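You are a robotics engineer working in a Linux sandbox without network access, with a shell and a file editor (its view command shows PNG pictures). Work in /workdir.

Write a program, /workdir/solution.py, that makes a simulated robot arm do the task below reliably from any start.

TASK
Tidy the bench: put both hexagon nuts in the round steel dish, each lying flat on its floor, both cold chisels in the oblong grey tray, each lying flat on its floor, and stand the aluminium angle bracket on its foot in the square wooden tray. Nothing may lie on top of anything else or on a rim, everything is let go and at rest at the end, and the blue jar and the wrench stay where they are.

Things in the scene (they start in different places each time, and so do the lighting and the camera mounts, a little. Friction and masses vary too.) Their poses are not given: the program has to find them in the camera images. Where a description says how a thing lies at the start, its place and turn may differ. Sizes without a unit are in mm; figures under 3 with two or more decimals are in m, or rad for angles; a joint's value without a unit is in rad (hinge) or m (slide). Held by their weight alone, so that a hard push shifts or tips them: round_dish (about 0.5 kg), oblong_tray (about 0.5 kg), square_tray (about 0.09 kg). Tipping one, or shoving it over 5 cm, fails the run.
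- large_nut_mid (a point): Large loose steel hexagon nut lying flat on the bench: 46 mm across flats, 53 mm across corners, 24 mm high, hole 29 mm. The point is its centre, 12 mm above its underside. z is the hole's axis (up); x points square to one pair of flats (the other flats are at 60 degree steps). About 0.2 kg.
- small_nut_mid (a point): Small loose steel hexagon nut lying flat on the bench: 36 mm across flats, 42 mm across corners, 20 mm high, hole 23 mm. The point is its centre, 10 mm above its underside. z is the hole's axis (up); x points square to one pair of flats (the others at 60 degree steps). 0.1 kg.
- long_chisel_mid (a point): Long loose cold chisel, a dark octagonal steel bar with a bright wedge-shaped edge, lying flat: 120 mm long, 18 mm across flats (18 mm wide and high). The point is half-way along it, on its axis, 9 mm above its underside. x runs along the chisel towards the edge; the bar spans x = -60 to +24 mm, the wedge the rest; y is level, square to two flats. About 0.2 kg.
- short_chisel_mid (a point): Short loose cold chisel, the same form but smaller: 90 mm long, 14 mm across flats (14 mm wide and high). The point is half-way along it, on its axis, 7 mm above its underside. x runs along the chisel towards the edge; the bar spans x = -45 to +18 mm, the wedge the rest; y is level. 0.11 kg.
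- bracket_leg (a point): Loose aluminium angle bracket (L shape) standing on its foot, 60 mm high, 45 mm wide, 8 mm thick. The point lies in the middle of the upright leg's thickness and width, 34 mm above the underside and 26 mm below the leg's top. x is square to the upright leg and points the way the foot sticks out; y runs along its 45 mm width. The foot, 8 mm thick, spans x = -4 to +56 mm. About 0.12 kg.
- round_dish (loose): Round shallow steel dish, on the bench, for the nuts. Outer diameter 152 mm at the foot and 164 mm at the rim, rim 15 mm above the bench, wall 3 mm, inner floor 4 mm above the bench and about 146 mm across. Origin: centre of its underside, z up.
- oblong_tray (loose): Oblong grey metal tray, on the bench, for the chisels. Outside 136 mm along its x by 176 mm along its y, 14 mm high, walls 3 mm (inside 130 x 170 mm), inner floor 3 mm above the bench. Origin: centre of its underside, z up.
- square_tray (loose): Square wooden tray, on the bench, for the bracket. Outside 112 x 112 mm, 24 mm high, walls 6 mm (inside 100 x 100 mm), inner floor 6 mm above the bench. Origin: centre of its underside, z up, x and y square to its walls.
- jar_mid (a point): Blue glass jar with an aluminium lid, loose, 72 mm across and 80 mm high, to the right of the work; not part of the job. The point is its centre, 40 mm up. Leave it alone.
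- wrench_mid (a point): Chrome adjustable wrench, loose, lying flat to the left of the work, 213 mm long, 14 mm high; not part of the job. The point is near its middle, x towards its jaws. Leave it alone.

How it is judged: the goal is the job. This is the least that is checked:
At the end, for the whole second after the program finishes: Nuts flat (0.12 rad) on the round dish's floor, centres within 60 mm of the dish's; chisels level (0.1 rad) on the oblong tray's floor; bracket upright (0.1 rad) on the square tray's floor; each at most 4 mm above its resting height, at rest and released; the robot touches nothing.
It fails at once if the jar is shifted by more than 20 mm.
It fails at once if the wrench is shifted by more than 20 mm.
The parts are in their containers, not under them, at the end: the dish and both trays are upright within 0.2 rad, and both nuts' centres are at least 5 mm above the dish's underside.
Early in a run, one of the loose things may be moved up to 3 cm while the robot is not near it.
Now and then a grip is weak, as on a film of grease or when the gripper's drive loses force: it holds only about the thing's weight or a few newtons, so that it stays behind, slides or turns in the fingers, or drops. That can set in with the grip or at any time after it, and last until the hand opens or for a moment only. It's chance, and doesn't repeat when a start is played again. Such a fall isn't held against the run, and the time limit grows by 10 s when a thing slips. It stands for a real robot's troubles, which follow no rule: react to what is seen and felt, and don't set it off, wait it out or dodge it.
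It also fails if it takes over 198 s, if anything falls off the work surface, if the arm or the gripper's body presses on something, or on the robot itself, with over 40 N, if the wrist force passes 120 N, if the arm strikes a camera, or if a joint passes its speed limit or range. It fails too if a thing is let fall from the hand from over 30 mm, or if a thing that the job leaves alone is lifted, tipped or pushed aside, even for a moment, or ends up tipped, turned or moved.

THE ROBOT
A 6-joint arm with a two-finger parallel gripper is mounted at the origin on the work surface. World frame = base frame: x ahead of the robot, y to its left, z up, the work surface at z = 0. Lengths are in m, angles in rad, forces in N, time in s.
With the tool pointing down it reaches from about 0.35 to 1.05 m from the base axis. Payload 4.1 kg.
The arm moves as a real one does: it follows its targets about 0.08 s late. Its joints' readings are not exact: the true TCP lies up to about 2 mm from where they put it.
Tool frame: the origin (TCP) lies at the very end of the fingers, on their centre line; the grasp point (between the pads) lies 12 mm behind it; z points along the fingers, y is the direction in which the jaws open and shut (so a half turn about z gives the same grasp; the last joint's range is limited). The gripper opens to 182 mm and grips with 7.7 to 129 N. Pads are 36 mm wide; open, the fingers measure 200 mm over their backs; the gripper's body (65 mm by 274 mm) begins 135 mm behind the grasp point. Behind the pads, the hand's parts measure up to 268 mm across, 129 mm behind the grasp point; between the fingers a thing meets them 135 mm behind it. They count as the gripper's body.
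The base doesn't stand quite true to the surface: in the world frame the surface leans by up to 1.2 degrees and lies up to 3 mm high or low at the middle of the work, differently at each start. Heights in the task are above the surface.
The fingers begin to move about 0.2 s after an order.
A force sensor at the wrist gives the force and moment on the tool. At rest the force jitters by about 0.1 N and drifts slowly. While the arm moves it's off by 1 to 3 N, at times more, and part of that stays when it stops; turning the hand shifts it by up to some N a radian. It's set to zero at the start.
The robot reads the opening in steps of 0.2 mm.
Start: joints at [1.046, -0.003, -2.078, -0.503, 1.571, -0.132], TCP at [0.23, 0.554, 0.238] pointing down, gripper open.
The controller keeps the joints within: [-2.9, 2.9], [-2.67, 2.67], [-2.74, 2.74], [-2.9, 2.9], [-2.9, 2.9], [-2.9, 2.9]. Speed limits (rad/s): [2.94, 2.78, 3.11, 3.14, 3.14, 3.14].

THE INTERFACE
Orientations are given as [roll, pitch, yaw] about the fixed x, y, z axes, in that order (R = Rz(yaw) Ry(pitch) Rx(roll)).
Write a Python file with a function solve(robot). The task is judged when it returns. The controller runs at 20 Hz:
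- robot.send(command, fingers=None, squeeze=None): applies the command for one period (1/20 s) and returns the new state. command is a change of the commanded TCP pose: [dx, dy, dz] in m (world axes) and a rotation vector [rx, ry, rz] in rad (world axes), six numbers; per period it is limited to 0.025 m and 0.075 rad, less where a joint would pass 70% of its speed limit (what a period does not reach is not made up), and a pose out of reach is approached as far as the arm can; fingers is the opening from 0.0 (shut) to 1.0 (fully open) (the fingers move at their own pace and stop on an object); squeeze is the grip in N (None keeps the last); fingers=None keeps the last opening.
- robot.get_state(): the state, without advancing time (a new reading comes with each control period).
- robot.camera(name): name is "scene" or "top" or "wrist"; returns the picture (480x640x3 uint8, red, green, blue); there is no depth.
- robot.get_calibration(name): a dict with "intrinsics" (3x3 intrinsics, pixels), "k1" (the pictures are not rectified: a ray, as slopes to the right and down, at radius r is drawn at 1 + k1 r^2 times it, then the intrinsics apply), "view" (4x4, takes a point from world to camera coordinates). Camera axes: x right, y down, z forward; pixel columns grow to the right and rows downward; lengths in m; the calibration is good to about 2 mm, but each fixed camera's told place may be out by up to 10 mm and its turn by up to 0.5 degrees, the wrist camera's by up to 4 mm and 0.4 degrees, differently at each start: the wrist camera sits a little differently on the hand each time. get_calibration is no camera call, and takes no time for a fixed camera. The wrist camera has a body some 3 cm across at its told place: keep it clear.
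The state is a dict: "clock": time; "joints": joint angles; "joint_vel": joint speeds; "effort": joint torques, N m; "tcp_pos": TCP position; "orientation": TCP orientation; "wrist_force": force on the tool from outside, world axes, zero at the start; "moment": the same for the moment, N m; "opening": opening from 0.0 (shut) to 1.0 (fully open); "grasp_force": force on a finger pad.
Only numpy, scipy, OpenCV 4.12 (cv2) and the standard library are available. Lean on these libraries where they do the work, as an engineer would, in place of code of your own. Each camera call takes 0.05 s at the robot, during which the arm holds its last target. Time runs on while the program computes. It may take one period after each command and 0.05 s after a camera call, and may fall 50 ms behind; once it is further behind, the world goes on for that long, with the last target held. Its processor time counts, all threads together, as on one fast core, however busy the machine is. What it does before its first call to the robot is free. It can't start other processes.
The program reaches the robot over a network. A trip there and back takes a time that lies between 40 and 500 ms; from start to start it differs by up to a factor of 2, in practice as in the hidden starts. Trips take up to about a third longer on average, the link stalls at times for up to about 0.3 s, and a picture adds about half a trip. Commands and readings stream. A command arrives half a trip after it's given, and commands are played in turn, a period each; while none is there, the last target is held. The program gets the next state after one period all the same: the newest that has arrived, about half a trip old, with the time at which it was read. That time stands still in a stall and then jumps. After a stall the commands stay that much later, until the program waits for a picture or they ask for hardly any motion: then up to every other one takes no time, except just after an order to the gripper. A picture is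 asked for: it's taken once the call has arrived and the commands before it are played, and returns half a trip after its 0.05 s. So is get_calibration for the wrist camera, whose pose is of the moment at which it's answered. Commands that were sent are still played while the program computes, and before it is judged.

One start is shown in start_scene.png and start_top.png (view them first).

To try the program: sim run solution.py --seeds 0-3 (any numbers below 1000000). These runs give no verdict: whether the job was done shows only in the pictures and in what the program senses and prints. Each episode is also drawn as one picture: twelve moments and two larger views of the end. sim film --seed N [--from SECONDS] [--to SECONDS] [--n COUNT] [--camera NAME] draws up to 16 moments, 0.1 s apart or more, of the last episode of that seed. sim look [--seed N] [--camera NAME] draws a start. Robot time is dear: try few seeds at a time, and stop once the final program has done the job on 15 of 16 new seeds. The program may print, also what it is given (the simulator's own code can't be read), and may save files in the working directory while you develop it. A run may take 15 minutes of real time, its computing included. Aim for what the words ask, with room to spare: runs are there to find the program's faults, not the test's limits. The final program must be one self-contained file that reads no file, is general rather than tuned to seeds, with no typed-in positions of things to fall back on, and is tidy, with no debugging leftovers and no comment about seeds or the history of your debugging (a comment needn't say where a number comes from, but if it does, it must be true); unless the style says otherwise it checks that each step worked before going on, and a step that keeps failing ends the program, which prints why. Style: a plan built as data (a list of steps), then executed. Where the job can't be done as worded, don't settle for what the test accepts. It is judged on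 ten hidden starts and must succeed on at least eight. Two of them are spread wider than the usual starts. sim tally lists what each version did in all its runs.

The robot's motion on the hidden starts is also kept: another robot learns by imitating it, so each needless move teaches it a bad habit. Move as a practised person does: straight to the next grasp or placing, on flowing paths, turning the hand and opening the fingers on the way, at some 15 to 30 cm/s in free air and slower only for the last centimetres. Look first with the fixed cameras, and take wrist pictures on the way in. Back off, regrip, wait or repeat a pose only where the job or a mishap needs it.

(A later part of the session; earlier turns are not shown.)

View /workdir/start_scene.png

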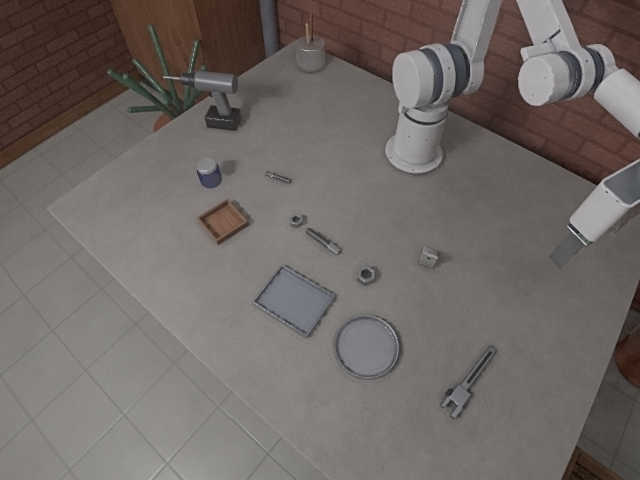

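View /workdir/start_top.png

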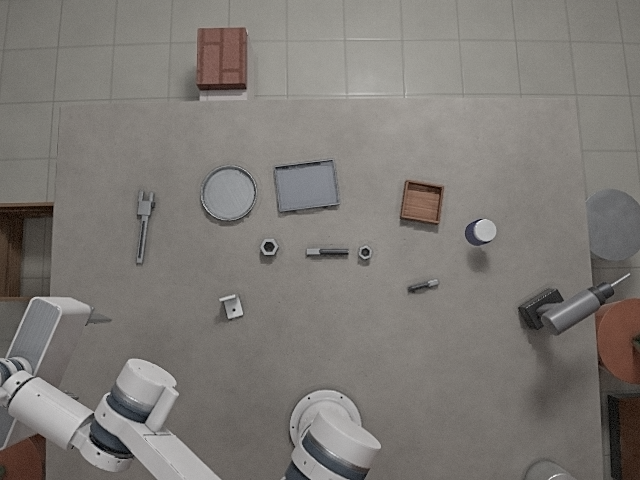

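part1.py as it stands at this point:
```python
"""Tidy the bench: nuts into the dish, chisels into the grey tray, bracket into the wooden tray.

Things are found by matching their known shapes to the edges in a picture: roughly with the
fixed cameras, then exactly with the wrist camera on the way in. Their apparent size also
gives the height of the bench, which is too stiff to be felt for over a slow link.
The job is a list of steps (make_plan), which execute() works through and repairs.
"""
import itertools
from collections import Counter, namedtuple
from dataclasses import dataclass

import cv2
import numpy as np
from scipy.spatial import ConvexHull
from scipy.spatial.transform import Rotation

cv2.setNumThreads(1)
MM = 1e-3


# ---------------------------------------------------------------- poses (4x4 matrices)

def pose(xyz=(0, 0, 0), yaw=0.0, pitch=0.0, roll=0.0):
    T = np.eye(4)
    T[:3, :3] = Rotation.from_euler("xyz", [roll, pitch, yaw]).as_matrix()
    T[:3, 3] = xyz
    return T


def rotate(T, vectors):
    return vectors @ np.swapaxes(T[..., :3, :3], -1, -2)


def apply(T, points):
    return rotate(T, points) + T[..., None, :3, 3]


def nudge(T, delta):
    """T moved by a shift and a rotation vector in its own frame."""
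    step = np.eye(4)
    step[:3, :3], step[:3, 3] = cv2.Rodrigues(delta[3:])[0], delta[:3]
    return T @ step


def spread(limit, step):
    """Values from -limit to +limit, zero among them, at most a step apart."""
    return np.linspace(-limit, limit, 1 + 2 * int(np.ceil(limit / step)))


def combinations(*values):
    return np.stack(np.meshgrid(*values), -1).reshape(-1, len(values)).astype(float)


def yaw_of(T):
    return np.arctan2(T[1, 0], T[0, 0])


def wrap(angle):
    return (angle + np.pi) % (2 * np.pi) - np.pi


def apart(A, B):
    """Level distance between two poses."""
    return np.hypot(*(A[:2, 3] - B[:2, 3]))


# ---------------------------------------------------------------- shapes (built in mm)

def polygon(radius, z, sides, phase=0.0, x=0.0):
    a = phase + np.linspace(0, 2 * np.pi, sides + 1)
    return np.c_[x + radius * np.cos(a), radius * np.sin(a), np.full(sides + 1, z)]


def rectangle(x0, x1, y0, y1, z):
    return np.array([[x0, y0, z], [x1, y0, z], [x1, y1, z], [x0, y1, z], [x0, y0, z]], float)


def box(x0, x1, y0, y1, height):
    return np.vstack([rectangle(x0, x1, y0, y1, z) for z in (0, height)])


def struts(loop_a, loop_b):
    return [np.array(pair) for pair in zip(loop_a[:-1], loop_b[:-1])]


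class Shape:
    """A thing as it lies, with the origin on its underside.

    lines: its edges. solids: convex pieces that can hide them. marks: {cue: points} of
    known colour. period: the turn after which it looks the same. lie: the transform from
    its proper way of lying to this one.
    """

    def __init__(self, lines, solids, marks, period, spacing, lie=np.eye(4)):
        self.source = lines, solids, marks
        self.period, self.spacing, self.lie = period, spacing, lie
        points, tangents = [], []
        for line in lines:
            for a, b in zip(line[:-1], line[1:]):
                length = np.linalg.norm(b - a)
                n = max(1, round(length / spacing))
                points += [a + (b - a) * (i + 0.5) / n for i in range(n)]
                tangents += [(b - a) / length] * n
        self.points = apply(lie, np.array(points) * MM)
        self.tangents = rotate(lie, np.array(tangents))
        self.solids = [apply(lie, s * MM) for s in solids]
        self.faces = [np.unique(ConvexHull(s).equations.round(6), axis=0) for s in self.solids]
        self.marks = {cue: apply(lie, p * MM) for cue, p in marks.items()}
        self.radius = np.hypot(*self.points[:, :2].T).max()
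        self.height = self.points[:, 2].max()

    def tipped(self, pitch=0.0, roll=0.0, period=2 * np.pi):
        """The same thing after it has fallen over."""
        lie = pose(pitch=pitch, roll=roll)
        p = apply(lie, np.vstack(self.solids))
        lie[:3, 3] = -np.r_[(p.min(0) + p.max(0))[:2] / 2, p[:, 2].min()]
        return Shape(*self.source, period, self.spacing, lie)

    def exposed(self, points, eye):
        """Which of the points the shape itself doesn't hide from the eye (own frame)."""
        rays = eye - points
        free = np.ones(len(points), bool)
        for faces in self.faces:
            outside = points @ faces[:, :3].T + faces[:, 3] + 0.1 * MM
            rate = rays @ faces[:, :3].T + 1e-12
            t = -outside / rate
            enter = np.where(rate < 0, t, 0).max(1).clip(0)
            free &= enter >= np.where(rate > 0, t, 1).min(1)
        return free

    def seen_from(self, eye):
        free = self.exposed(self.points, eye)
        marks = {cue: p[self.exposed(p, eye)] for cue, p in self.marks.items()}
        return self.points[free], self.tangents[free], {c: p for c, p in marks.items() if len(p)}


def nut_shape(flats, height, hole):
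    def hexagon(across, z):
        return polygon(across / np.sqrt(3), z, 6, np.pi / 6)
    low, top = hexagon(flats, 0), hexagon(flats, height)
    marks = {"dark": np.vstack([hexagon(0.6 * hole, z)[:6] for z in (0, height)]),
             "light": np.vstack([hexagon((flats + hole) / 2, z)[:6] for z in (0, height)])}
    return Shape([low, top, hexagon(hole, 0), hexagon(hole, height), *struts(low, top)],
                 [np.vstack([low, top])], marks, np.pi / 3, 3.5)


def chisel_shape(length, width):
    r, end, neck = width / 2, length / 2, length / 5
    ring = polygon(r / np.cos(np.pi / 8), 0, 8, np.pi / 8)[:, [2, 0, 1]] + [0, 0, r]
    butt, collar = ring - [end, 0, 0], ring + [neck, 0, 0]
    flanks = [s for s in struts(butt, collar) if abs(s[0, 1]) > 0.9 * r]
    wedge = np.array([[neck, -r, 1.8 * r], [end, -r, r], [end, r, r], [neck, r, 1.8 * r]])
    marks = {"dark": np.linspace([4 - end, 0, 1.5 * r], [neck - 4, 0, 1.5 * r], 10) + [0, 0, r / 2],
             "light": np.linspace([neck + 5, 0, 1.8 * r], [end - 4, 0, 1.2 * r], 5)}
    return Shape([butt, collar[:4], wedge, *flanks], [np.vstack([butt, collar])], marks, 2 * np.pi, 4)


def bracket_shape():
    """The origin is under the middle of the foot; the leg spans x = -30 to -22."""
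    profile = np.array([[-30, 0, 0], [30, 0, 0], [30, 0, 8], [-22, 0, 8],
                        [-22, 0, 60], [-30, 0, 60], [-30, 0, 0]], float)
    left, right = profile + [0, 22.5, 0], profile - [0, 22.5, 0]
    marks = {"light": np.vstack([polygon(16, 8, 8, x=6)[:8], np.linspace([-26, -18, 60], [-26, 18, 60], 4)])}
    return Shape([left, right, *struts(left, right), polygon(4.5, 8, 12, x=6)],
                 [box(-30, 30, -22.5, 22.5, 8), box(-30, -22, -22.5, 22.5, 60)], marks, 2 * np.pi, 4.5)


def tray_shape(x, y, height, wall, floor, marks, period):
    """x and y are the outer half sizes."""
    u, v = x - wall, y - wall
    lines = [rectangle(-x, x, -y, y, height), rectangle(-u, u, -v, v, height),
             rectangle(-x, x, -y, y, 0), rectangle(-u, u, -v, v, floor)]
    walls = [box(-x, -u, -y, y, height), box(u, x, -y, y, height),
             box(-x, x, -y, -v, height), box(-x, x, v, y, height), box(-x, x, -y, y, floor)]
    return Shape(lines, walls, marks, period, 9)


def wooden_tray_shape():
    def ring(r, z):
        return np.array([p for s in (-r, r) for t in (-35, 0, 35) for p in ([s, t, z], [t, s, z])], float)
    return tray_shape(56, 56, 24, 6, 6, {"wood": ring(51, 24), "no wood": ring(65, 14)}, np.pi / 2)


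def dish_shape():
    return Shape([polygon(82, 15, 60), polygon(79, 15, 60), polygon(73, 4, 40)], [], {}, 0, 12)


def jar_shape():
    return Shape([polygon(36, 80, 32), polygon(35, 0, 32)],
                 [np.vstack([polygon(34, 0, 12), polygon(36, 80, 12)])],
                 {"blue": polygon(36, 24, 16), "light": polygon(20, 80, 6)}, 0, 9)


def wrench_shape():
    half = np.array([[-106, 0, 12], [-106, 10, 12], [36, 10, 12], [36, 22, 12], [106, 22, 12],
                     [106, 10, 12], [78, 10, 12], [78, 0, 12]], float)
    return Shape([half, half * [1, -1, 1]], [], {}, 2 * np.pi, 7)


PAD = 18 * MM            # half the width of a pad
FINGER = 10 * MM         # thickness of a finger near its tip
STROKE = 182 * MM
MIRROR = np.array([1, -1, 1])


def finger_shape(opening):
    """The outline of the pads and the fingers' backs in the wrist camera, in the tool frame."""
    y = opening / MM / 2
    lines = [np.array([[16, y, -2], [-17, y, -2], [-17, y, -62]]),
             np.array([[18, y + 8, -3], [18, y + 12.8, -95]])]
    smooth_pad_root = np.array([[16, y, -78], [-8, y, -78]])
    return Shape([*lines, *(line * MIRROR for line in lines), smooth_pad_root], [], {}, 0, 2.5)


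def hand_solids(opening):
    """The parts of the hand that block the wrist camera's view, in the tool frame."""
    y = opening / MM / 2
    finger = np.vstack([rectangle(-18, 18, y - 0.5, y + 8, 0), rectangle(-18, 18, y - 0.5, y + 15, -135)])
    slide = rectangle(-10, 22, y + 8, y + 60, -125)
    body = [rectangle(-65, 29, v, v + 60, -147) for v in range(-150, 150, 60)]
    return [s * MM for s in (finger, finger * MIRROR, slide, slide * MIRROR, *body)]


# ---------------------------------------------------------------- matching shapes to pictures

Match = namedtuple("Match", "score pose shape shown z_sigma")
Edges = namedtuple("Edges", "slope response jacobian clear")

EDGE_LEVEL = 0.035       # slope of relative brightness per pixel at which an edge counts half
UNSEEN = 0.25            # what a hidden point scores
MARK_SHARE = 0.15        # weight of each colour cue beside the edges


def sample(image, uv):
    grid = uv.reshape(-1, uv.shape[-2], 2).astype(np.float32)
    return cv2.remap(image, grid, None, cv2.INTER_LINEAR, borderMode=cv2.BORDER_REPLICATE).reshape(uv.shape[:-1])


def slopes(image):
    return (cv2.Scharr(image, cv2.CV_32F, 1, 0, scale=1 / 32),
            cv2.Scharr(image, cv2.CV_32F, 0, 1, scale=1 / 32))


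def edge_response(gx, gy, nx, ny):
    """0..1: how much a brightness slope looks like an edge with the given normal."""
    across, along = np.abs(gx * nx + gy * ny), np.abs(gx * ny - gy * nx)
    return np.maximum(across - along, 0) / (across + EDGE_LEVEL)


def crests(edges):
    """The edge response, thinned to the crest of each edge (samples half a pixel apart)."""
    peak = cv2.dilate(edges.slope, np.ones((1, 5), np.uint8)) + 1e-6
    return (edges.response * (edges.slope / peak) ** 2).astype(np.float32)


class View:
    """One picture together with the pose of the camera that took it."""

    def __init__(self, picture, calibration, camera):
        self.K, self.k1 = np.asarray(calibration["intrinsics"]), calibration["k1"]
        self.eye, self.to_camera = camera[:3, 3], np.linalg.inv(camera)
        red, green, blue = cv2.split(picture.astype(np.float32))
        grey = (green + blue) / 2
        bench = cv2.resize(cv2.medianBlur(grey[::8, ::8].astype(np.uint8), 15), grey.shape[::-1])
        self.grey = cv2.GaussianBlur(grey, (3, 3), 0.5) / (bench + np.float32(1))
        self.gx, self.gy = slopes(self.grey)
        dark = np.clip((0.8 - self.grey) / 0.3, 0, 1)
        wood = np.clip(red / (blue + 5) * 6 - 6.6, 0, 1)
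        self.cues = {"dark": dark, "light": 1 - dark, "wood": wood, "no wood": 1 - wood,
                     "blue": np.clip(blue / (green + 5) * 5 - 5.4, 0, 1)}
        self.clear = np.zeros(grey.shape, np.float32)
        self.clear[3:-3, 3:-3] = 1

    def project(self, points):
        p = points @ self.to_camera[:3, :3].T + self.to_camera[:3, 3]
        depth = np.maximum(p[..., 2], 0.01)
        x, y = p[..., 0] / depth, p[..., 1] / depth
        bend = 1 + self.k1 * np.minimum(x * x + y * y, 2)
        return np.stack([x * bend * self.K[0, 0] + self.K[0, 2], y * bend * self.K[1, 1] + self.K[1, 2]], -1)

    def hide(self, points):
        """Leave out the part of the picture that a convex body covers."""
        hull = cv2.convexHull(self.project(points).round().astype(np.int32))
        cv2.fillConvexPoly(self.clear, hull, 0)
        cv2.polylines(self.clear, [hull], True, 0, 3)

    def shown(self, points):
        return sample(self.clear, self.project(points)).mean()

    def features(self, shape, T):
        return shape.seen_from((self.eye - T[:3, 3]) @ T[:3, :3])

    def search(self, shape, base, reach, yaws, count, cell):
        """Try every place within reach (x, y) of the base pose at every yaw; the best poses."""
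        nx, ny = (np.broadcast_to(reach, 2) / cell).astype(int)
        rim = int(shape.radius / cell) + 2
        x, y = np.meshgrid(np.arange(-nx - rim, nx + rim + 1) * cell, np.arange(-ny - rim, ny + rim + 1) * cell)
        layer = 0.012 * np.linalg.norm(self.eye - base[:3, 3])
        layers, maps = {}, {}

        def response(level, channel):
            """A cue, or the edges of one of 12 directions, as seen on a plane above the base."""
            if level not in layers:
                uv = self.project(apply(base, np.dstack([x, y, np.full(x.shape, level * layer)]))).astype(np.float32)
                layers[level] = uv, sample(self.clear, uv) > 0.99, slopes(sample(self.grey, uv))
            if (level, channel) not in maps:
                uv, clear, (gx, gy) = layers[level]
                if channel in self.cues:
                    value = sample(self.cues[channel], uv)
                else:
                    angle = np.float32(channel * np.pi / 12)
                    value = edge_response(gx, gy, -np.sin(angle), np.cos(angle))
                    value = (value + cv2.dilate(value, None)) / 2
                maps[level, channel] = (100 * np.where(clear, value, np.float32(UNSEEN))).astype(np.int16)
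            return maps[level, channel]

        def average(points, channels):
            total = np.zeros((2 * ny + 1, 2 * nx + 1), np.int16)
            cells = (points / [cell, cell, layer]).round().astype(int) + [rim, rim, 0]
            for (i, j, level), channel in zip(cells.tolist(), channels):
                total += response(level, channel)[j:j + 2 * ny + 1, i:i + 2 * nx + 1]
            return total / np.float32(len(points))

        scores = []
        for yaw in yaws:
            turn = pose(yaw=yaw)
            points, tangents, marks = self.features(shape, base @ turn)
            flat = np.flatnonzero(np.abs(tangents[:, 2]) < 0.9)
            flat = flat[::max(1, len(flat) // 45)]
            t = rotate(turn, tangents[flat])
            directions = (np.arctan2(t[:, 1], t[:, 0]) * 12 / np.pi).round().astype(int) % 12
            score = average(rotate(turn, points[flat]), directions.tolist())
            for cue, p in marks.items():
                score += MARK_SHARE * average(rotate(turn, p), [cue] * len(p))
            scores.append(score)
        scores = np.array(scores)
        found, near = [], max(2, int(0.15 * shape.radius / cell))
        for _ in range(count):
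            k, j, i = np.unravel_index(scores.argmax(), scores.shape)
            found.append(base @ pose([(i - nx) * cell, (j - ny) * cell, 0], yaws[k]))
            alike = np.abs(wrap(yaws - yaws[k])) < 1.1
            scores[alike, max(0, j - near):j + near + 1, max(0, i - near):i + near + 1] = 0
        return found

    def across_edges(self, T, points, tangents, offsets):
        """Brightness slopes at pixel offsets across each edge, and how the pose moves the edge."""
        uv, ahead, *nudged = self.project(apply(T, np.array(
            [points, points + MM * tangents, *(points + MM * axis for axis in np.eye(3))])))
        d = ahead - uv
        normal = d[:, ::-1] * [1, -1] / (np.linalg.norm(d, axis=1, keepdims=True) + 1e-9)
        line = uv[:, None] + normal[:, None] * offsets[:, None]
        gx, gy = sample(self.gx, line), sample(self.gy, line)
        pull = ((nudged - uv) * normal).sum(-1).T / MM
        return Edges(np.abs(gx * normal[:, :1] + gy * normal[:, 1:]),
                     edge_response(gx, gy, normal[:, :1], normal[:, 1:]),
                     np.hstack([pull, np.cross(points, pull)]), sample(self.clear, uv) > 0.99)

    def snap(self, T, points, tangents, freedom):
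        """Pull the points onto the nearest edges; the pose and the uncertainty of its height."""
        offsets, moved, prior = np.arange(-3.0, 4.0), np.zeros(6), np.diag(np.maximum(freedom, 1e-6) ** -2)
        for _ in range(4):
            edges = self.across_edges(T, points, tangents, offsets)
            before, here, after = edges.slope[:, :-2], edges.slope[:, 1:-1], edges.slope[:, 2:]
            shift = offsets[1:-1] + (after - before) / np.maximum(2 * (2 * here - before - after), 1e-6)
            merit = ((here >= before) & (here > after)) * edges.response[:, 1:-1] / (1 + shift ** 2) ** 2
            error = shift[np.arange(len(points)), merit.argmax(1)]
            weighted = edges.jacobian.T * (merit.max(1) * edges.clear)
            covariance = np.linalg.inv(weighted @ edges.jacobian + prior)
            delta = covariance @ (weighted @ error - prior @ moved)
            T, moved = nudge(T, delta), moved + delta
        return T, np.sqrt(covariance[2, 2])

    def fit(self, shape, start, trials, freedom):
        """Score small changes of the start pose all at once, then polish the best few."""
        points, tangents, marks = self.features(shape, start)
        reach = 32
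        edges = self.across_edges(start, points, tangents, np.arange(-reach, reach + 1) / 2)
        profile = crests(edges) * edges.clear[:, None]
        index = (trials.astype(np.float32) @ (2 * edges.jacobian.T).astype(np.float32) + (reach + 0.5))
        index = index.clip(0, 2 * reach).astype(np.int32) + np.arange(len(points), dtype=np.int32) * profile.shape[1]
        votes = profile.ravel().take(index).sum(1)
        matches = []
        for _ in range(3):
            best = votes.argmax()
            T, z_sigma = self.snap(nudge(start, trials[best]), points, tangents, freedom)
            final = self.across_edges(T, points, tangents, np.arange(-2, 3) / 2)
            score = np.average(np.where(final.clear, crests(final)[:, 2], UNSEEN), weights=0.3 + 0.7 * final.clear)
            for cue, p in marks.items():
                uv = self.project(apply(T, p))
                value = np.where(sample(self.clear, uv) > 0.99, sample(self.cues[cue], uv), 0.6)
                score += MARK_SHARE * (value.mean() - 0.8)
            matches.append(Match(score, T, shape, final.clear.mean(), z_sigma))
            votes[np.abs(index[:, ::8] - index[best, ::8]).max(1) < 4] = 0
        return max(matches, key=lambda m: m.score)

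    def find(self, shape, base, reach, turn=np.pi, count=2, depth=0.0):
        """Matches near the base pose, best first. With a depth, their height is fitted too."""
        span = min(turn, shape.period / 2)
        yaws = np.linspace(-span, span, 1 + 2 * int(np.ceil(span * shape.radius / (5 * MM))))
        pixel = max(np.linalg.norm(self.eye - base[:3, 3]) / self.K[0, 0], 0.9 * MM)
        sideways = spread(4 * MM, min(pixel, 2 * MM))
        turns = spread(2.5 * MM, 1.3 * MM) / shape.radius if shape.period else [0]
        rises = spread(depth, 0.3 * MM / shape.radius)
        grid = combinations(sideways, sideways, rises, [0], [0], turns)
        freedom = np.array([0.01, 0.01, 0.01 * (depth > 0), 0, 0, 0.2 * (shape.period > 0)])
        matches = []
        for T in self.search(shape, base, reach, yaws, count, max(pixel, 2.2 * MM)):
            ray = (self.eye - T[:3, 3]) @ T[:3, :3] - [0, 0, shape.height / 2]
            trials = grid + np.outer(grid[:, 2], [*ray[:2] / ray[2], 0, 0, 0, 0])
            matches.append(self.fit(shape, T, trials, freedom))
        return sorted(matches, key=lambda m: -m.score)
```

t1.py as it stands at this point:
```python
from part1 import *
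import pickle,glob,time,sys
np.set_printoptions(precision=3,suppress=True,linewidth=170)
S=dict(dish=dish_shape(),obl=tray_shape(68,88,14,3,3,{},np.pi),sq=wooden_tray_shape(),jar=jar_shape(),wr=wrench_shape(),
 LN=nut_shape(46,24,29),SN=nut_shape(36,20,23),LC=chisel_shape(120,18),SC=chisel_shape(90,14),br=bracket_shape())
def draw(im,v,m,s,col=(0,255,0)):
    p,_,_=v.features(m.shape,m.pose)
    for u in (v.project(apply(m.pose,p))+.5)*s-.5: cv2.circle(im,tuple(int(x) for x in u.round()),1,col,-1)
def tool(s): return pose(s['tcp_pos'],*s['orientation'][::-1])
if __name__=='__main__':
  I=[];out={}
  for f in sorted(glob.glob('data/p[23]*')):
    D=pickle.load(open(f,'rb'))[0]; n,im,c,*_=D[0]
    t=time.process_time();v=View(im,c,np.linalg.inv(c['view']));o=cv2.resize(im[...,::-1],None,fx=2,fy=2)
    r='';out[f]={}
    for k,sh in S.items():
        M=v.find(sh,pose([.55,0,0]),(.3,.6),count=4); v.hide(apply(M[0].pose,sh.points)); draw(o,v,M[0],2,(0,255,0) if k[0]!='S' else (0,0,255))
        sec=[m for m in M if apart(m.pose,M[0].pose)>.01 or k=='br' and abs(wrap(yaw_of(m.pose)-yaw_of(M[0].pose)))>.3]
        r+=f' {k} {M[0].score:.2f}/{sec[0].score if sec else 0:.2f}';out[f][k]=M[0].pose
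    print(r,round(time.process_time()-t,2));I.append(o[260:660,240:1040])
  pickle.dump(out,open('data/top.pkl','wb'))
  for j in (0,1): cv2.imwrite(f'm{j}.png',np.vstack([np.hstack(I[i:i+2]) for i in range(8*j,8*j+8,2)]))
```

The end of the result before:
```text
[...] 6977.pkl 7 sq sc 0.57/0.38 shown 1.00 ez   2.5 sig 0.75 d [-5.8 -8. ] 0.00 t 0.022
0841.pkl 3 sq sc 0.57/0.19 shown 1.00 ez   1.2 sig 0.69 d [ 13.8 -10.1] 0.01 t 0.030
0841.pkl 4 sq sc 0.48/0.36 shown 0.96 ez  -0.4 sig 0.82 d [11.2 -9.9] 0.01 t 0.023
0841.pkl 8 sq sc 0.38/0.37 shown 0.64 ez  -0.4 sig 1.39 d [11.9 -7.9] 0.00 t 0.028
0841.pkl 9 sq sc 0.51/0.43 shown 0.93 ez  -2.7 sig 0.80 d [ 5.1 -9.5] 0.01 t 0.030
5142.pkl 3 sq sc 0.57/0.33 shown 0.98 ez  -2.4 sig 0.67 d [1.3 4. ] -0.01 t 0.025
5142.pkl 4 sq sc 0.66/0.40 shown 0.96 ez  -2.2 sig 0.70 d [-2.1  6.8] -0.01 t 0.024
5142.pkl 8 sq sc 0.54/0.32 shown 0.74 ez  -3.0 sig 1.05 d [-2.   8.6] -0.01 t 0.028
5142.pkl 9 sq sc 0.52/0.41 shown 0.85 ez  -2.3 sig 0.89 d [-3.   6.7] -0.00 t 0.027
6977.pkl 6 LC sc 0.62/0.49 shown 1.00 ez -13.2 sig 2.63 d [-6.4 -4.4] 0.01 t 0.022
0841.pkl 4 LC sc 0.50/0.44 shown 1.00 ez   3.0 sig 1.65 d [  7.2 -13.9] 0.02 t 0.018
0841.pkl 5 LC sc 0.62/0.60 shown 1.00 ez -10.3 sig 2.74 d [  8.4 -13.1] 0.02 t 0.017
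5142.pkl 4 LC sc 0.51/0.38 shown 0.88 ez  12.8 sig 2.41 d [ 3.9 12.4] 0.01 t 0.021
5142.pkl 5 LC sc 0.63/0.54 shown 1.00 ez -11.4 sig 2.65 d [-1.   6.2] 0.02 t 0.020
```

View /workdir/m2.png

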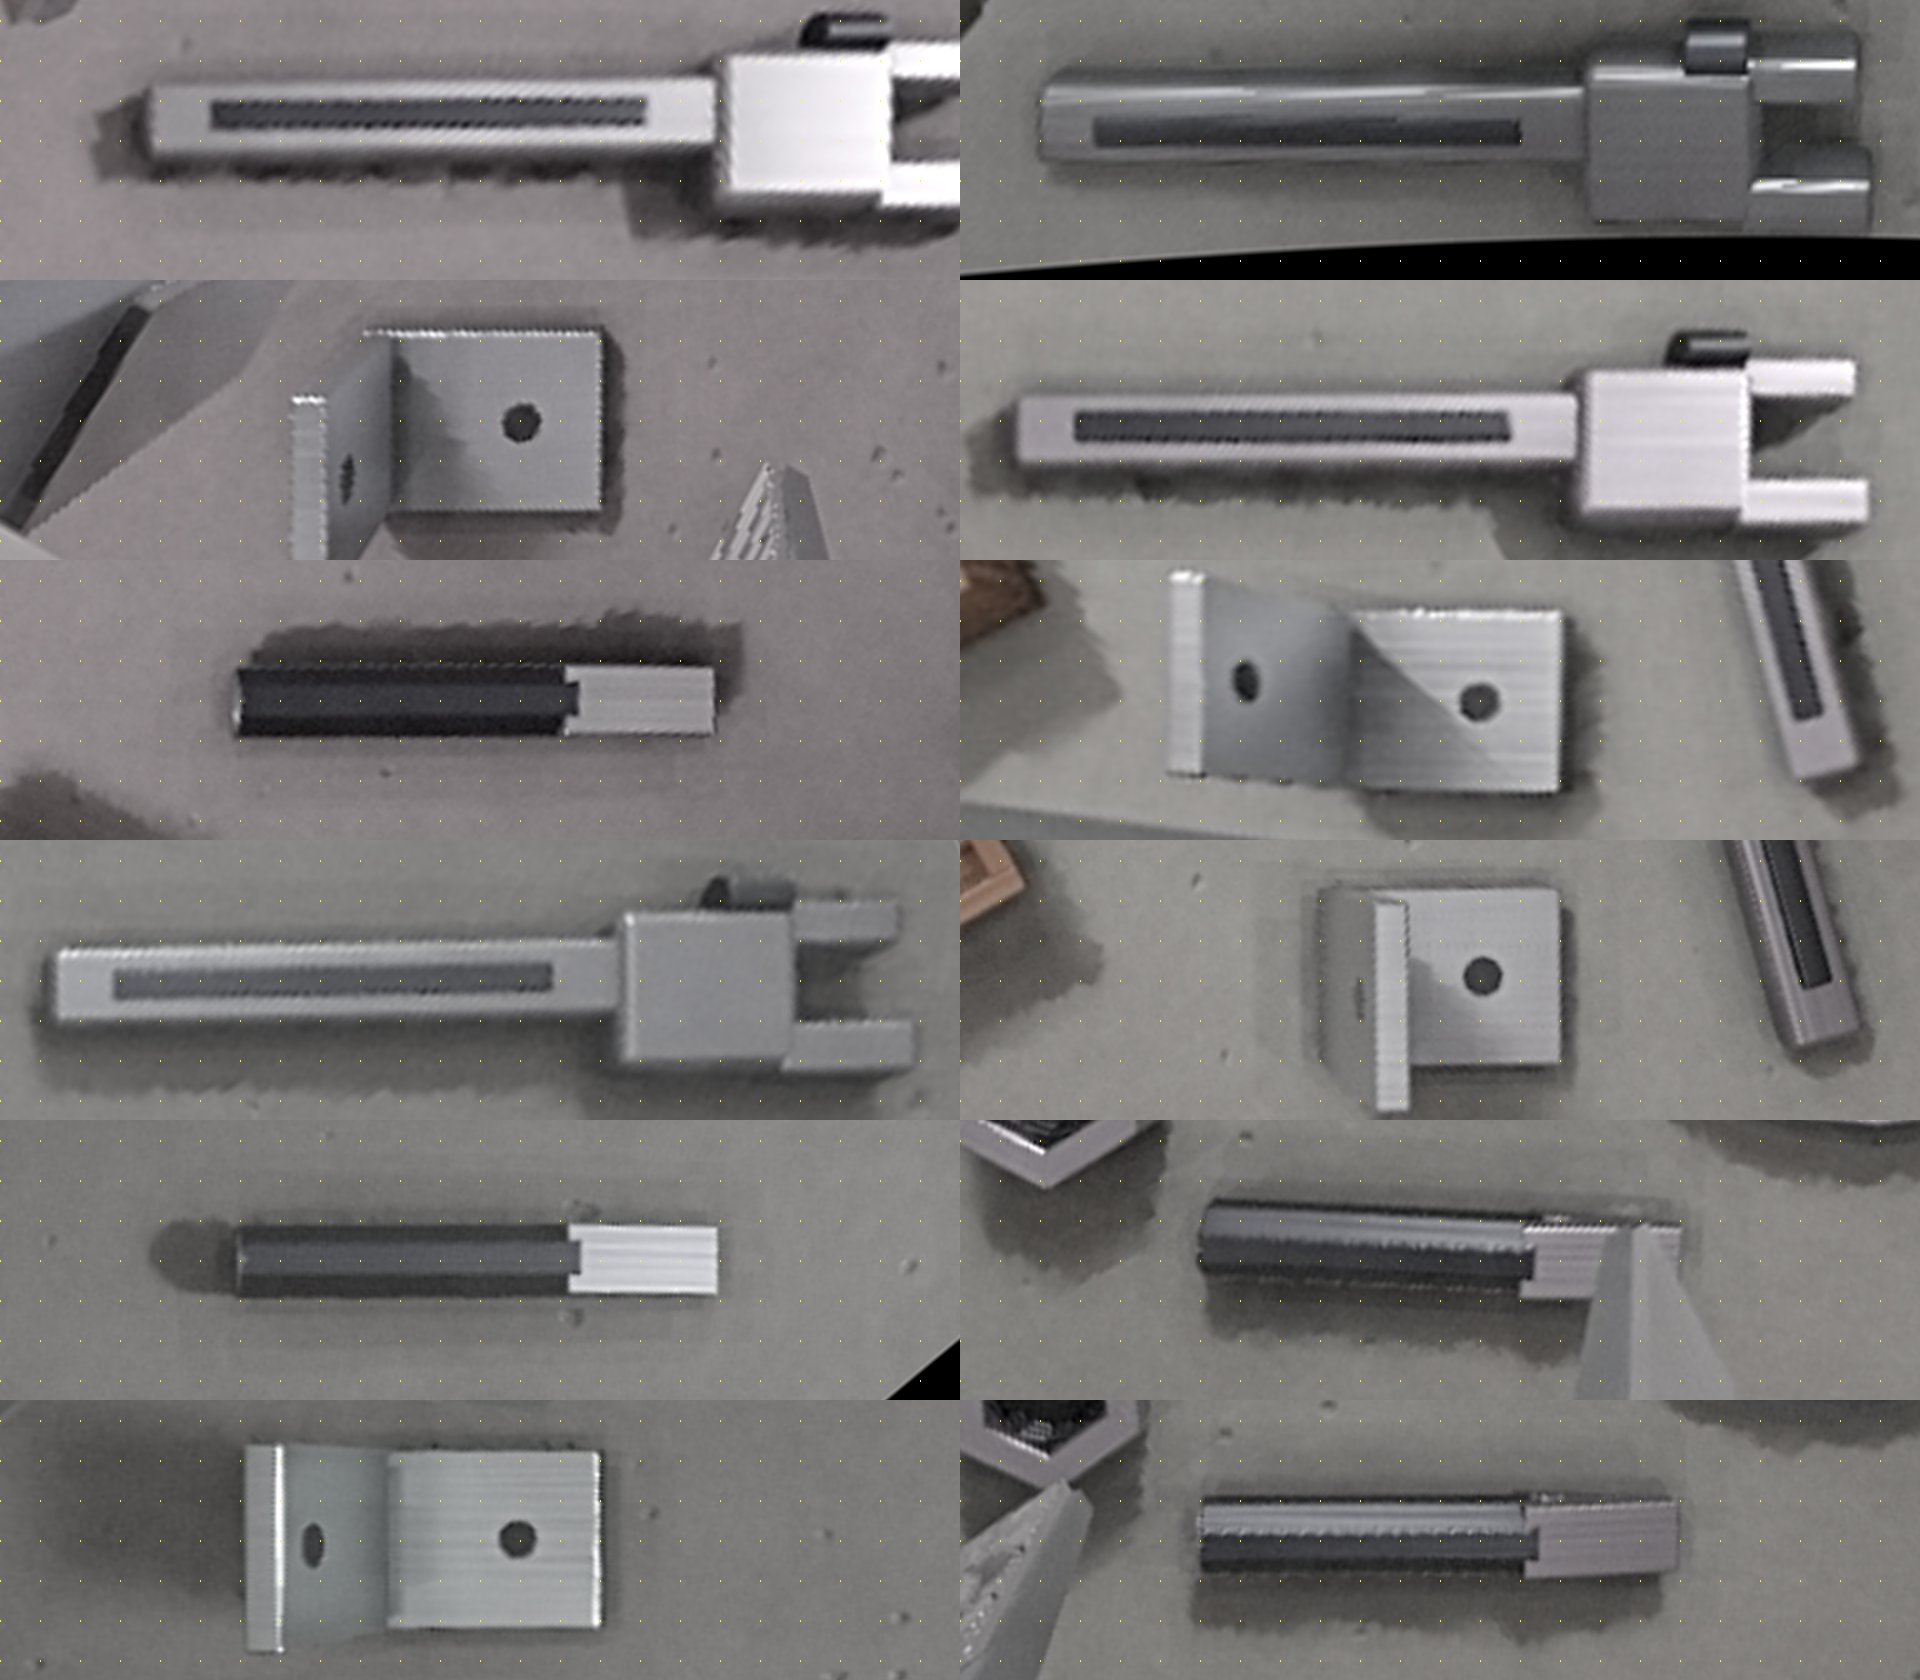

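```bash
cd /workdir; python3 - <<'E'
s=open('part1.py').read()
s=s.replace('''    marks = {"light": np.vstack([polygon(16, 8, 8, x=6)[:8], np.linspace([-26, -18, 60], [-26, 18, 60], 4)])}
    return Shape([left, right, *struts(left, right), polygon(4.5, 8, 12, x=6)],
''','''
    def on_both_legs(radius, sides):
        ring = polygon(radius, 8, sides, x=10)
        return [ring, ring[:, ::-1] + [-30, 0, 30]]
    marks = {"light": np.vstack(on_both_legs(15, 8)), "dark": np.vstack(on_both_legs(1, 3))}
    return Shape([left, right, *struts(left, right), *on_both_legs(4.6, 12)],
''')
s=s.replace("[[neck, -r, 1.8 * r], [end, -r, r], [end, r, r], [neck, r, 1.8 * r]]","[[neck - 2, -r, 1.9 * r], [end, -r, r], [end, r, r], [neck - 2, r, 1.9 * r]]")
s=s.replace("[butt, collar[:4], wedge, *flanks]","[butt, collar[1:3], wedge, *flanks]")
a=s.index("    half = np.array([[-106");b=s.index("PAD = ")
s=s[:a]+'''    half = np.array([[-106, 0, 12], [-106, 9.5, 12], [35, 9.5, 12], [35, 19, 12], [106, 21, 12],
                     [106, 11, 12], [77, 11, 12], [77, 0, 12]], float)
    lines = [half, half * [1, -1, 1], rectangle(-91, 18, -3.5, 3.5, 12), rectangle(61, 76, 19, 28, 12)]
    return Shape(lines, [box(-106, 35, -9.5, 9.5, 12), box(35, 106, -21, 28, 12)], {}, 2 * np.pi, 7)


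'''+s[b:]
open('part1.py','w').write(s)
E
cat > t6.py <<'E'
from t1 import *
top=pickle.load(open('data/top.pkl','rb'))
st=combinations(*[spread(.005,.0007)]*2,spread(.004,.0015),[0],[0],[0])
def parallax(a,b,base):
    cell=1.2*MM
    x,y=np.meshgrid(*[np.arange(-220,220,dtype=np.float32)*cell]*2)
    ground=apply(base,np.dstack([x,y,0*x]))
    flats=[];both=np.ones(x.shape,np.uint8)
    for v in (a,b):
        uv=v.project(ground);g=sample(v.grey,uv);both&=sample(v.clear,uv)>.99
        flats.append(cv2.GaussianBlur(g,(0,0),1)/cv2.blur(g,(13,13))-1)
    both=cv2.erode(both,np.ones((21,21),np.uint8))
    A,B=[np.clip(128+1000*f,0,255).astype(np.uint8) for f in flats]
    p=cv2.goodFeaturesToTrack(A,150,.01,10,mask=both)
    if p is None: return None
    q,ok,err=cv2.calcOpticalFlowPyrLK(A,B,p,None,winSize=(21,21),maxLevel=2)
    p,q=p[:,0],q[:,0]
    cc=np.array([cv2.matchTemplate(cv2.getRectSubPix(A,(17,17),tuple(u)),cv2.getRectSubPix(B,(17,17),tuple(w)),cv2.TM_CCOEFF_NORMED)[0,0] for u,w in zip(p.tolist(),q.tolist())])
    g=cc>.6;p,q=p[g],q[g]
    if len(p)<10: return None
    P=ground[p[:,1].astype(int),p[:,0].astype(int)];d=(q-p)*cell
    def slide(v,m): # apparent ground shift for a point displacement m
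        r=P-v.eye; return m[...,:2]-r[:,:2]/r[:,2:]*m[...,2:]
    up=np.array([0,0,1.]);k=slide(b,up)-slide(a,up)
    cols=[k*t[:,None] for t in (np.ones(len(P)),P[:,0]-.55,P[:,1])]
    for v,sg in((a,-1),(b,1)): cols+=[slide(v,e) for e in np.eye(3)]+[slide(v,np.cross(e,P-v.eye)) for e in np.eye(3)]
    J=np.stack(cols,-1);rhs=d+k*P[:,2:]
    pr=np.r_[.003,.015,.015,np.tile([.0007]*3+[.002]*3,2)]**-2.;w=np.ones(len(P))/.0005**2
    for s in (3,2,1,.5,.5,.5,.5):
        H=np.einsum('n,nij,nik->jk',w,J,J)+np.diag(pr);sol=np.linalg.solve(H,np.einsum('n,nij,ni->j',w,J,rhs))
        r=np.linalg.norm(rhs-J@sol,axis=1);w=1/.0005**2/(1+(r/(s*MM))**2)**2
    return len(p),np.median(r)*1e3,sol[:3],np.sqrt(np.diag(np.linalg.inv(H))[:3])
for f in sorted(glob.glob('data/p2*')):
  D,L,Tz=pickle.load(open(f,'rb'));Tz=np.array(Tz);pl=np.linalg.solve(np.c_[np.ones(3),Tz[:,:2]-[.55,0]],Tz[:,2]);print('true',pl*1e3)
  n,im,c,s,_=D[2];H=np.linalg.inv(c['view']@tool(s))
  H=np.linalg.inv(View(im,c,H).fit(finger_shape(s['opening']*STROKE),np.eye(4),st,np.full(6,.003)).pose)@H
  V=[]
  for i,(n,im,c,s1,s) in enumerate(D):
    if n!='wrist':continue
    v=View(im,c,tool(s)@H)
    for b in hand_solids(s['opening']*STROKE): v.hide(apply(tool(s),b))
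    for k,sh in S.items():
      T=top[f][k]
      if v.shown(apply(T,sh.points))>.4: T=v.find(sh,T,.045,.2)[0].pose
      if v.shown(apply(T,sh.points))>0: v.hide(apply(T,sh.points))
    V.append(v)
  for i,j in itertools.combinations(range(len(V)),2):
    a,b=V[i],V[j];t=time.process_time();r=parallax(a,b,pose([*(a.eye+b.eye)[:2]/2,0]))
    if r: print(i,j,round(np.linalg.norm(a.eye-b.eye),2),r[0],round(r[1],2),((r[2]-pl)*1e3).round(1),(r[3]*1e3).round(1),round(time.process_time()-t,3))
E
export OMP_NUM_THREADS=1; python3 t1.py; python3 t6.py
```

```text
 dish 0.37/0.28 obl 0.33/0.32 sq 0.50/0.31 jar 0.40/0.00 wr 0.47/0.42 LN 0.46/0.26 SN 0.40/0.22 LC 0.54/0.46 SC 0.63/0.51 br 0.47/0.21 1.13
 dish 0.36/0.33 obl 0.43/0.39 sq 0.45/0.00 jar 0.21/0.21 wr 0.54/0.46 LN 0.56/0.26 SN 0.51/0.18 LC 0.51/0.50 SC 0.47/0.44 br 0.50/0.32 1.07
 dish 0.45/0.29 obl 0.38/0.35 sq 0.44/0.26 jar 0.37/0.17 wr 0.47/0.44 LN 0.48/0.21 SN 0.46/0.20 LC 0.52/0.49 SC 0.51/0.44 br 0.50/0.27 0.99
 dish 0.40/0.32 obl 0.41/0.40 sq 0.48/0.36 jar 0.25/0.23 wr 0.62/0.50 LN 0.51/0.22 SN 0.39/0.17 LC 0.56/0.48 SC 0.59/0.43 br 0.45/0.25 1.04
 dish 0.41/0.27 obl 0.38/0.38 sq 0.44/0.27 jar 0.35/0.21 wr 0.59/0.50 LN 0.55/0.18 SN 0.47/0.15 LC 0.59/0.46 SC 0.59/0.52 br 0.51/0.31 1.08
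 dish 0.45/0.31 obl 0.43/0.36 sq 0.54/0.34 jar 0.33/0.10 wr 0.57/0.47 LN 0.53/0.25 SN 0.46/0.19 LC 0.68/0.59 SC 0.46/0.35 br 0.41/0.28 1.04
 dish 0.41/0.31 obl 0.44/0.38 sq 0.48/0.32 jar 0.39/0.00 wr 0.58/0.46 LN 0.61/0.17 SN 0.46/0.15 LC 0.61/0.54 SC 0.53/0.38 br 0.42/0.33 1.02
 dish 0.40/0.28 obl 0.45/0.43 sq 0.47/0.28 jar 0.36/0.16 wr 0.56/0.46 LN 0.50/0.23 SN 0.51/0.22 LC 0.48/0.42 SC 0.56/0.51 br 0.51/0.22 1.12
 dish 0.35/0.30 obl 0.34/0.33 sq 0.42/0.32 jar 0.37/0.09 wr 0.49/0.45 LN 0.55/0.22 SN 0.41/0.21 LC 0.49/0.37 SC 0.46/0.00 br 0.46/0.37 1.04
 dish 0.39/0.31 obl 0.41/0.31 sq 0.52/0.32 jar 0.22/0.00 wr 0.56/0.46 LN 0.61/0.19 SN 0.56/0.21 LC 0.41/0.40 SC 0.58/0.44 br 0.39/0.26 1.01
 dish 0.39/0.28 obl 0.35/0.32 sq 0.47/0.35 jar 0.32/0.19 wr 0.47/0.43 LN 0.41/0.20 SN 0.43/0.17 LC 0.54/0.45 SC 0.57/0.51 br 0.47/0.23 1.01
 dish 0.38/0.26 obl 0.36/0.33 sq 0.36/0.29 jar 0.36/0.17 wr 0.60/0.49 LN 0.57/0.21 SN 0.49/0.17 LC 0.56/0.41 SC 0.62/0.00 br 0.49/0.27 0.96
 dish 0.37/0.27 obl 0.43/0.37 sq 0.50/0.36 jar 0.36/0.21 wr 0.57/0.50 LN 0.63/0.20 SN 0.54/0.00 LC 0.44/0.40 SC 0.39/0.32 br 0.48/0.28 0.99
 dish 0.38/0.30 obl 0.37/0.34 sq 0.41/0.27 jar 0.25/0.12 wr 0.57/0.46 LN 0.62/0.19 SN 0.50/0.18 LC 0.45/0.34 SC 0.35/0.33 br 0.47/0.25 1.04
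 dish 0.37/0.32 obl 0.38/0.33 sq 0.35/0.27 jar 0.37/0.10 wr 0.43/0.42 LN 0.59/0.21 SN 0.46/0.13 LC 0.62/0.54 SC 0.51/0.45 br 0.45/0.34 0.96
 dish 0.38/0.29 obl 0.42/0.40 sq 0.43/0.31 jar 0.30/0.21 wr 0.56/0.49 LN 0.50/0.23 SN 0.49/0.17 LC 0.50/0.39 SC 0.53/0.44 br 0.57/0.31 1.06
true [-1.497  1.215 14.039]
0 1 0.42 111 0.33 [ 2.6  8.3 -7.7] [1.7 2.  2. ] 0.054
0 7 0.6 10 0.74 [ 3.9  6.7 -6.4] [ 2.1 10.7  5.3] 0.04
1 2 0.3 39 0.25 [  1.8   3.2 -10.8] [1.7 4.  4.7] 0.05
1 6 0.39 54 0.26 [ 3.4  3.5 -8.8] [1.4 2.6 2.7] 0.04
1 7 0.2 76 0.23 [ 4.2  6.7 -6.3] [1.7 2.7 2.6] 0.044
2 3 0.08 80 0.29 [ 1.4  1.9 -8.1] [2.6 6.4 6.7] 0.049
2 5 0.36 19 0.3 [ -2.7  -3.4 -17.1] [1.6 7.  7. ] 0.031
2 6 0.16 82 0.23 [-0.2 -1.1 -4.2] [2.1 4.  4.5] 0.041
2 7 0.25 76 0.23 [-2.7 -3.1 -8.3] [1.7 3.3 3.2] 0.042
3 4 0.32 50 0.36 [-0.2 -0.7 -6.8] [1.6 3.1 3.3] 0.047
3 5 0.3 87 0.27 [ -2.3  -0.4 -11.4] [1.6 2.9 2.8] 0.048
3 6 0.18 96 0.27 [  1.2   0.4 -13. ] [2.  3.4 3.3] 0.048
4 5 0.19 84 0.35 [ 2.5 -6.8 -6.1] [1.9 3.6 3.6] 0.046
4 6 0.39 101 0.36 [-1.9 -1.7 -5.6] [1.4 2.2 2.3] 0.047
5 6 0.27 119 0.29 [-5.1 -0.7 -7.4] [1.5 2.2 2.2] 0.053
5 7 0.52 48 0.36 [-3.7 -1.3 -9.6] [1.3 2.5 2.8] 0.039
6 7 0.25 127 0.24 [-0.9 -0.8 -8.2] [1.6 2.3 2.2] 0.051
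true [ -1.613 -19.482  -1.772]
0 1 0.42 100 0.33 [ 2.   6.5 -4.2] [1.6 1.9 1.9] 0.049
0 2 0.66 24 0.7 [ 2.7 11.4 -6.7] [1.8 9.1 4.3] 0.03
0 7 0.6 39 0.73 [ 1.8 11.6 -2. ] [2.2 4.2 4.9] 0.038
1 2 0.3 51 0.35 [ 1.4  4.5 -3.7] [1.5 2.4 2.6] 0.036
1 6 0.39 29 0.25 [ 3.9  2.9 -7.9] [1.4 2.6 2.6] 0.032
1 7 0.2 90 0.34 [ 2.2  7.3 -6.5] [1.9 3.  2.9] 0.045
2 3 0.08 90 0.32 [ 1.8  4.2 -4.8] [2.6 5.6 5.9] 0.046
2 5 0.36 22 0.55 [-1.1  7.6 -5.4] [1.6 7.8 8.4] 0.031
2 6 0.17 71 0.25 [ 0.9  2.4 -2.4] [2.1 4.7 4.9] 0.035
2 7 0.25 51 0.31 [-0.3 -1.1 -3.2] [1.7 4.5 4.3] 0.037
3 4 0.32 30 0.47 [ 1.7  0.6 -2.1] [1.7 3.6 5.1] 0.034
3 5 0.3 35 0.49 [ 0.5  3.9 -6. ] [1.7 3.2 3.5] 0.033
3 6 0.17 55 0.34 [ 2.2  2.5 -9.9] [2.  3.8 4.1] 0.034
4 5 0.19 57 0.38 [ 1.1 -0.9 -1.6] [1.9 3.4 3.4] 0.038
4 6 0.39 51 0.33 [0.2 2.  4.7] [1.4 2.9 3.5] 0.038
5 6 0.27 59 0.35 [-2.4  1.8 -2.8] [1.6 2.6 2.6] 0.041
5 7 0.52 28 0.62 [-1.3  1.4 -7. ] [1.3 3.5 6.5] 0.033
6 7 0.25 96 0.23 [ 1.7 -0.7 -5.1] [1.6 2.6 2.7] 0.04
true [-1.913 16.634  5.627]
0 1 0.42 106 0.33 [ 1.2  4.9 -6.2] [1.7 2.  1.9] 0.052
0 7 0.6 28 0.29 [ 2.8  4.2 -7. ] [1.9 3.9 3.9] 0.037
1 2 0.3 45 0.28 [ 2.7 -1.5 -5.9] [1.7 3.9 3.5] 0.034
1 6 0.39 47 0.22 [ 3.4  3.9 -7.9] [1.4 3.3 3. ] 0.036
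1 7 0.2 74 0.26 [ 4.4  2.7 -6.9] [1.9 3.4 3.2] 0.045
2 3 0.09 104 0.29 [ 1.5  2.2 -4.6] [2.5 5.1 4.9] 0.05
2 5 0.36 14 0.34 [ -1.6 -11.5   4.4] [ 1.6 10.6  7.5] 0.035
2 6 0.16 78 0.25 [ 0.2 -3.  -2.7] [2.1 4.7 4.3] 0.041
2 7 0.25 69 0.23 [-0.4 -4.5 -3.1] [1.7 4.2 3.7] 0.043
3 4 0.31 121 0.23 [ 0.1  0.5 -3.7] [1.5 2.2 2.2] 0.05
3 5 0.29 124 0.23 [-0.9  1.1 -7.4] [1.5 2.1 2.2] 0.051
3 6 0.17 138 0.21 [ 2.6 -0.2 -7.7] [1.9 2.9 2.7] 0.05
3 7 0.33 34 0.3 [ 0.5 -2.6 -7.4] [1.5 5.  4.6] 0.033
4 5 0.19 136 0.22 [ 2.6 -2.5 -0.8] [1.8 2.9 2.5] 0.052
4 6 0.39 121 0.21 [-0.7 -0.7 -1.5] [1.3 1.8 1.9] 0.052
4 7 0.62 29 0.27 [ 0.2 -5.4 -2.6] [1.2 3.8 3.7] 0.033
5 6 0.27 127 0.2 [-3.7 -0.  -4.8] [1.5 2.  2. ] 0.05
5 7 0.52 40 0.28 [-2.  -2.9 -7.7] [1.2 2.4 2.7] 0.034
6 7 0.25 135 0.25 [ 0.8 -2.4 -5.8] [1.5 2.2 2.2] 0.05
```

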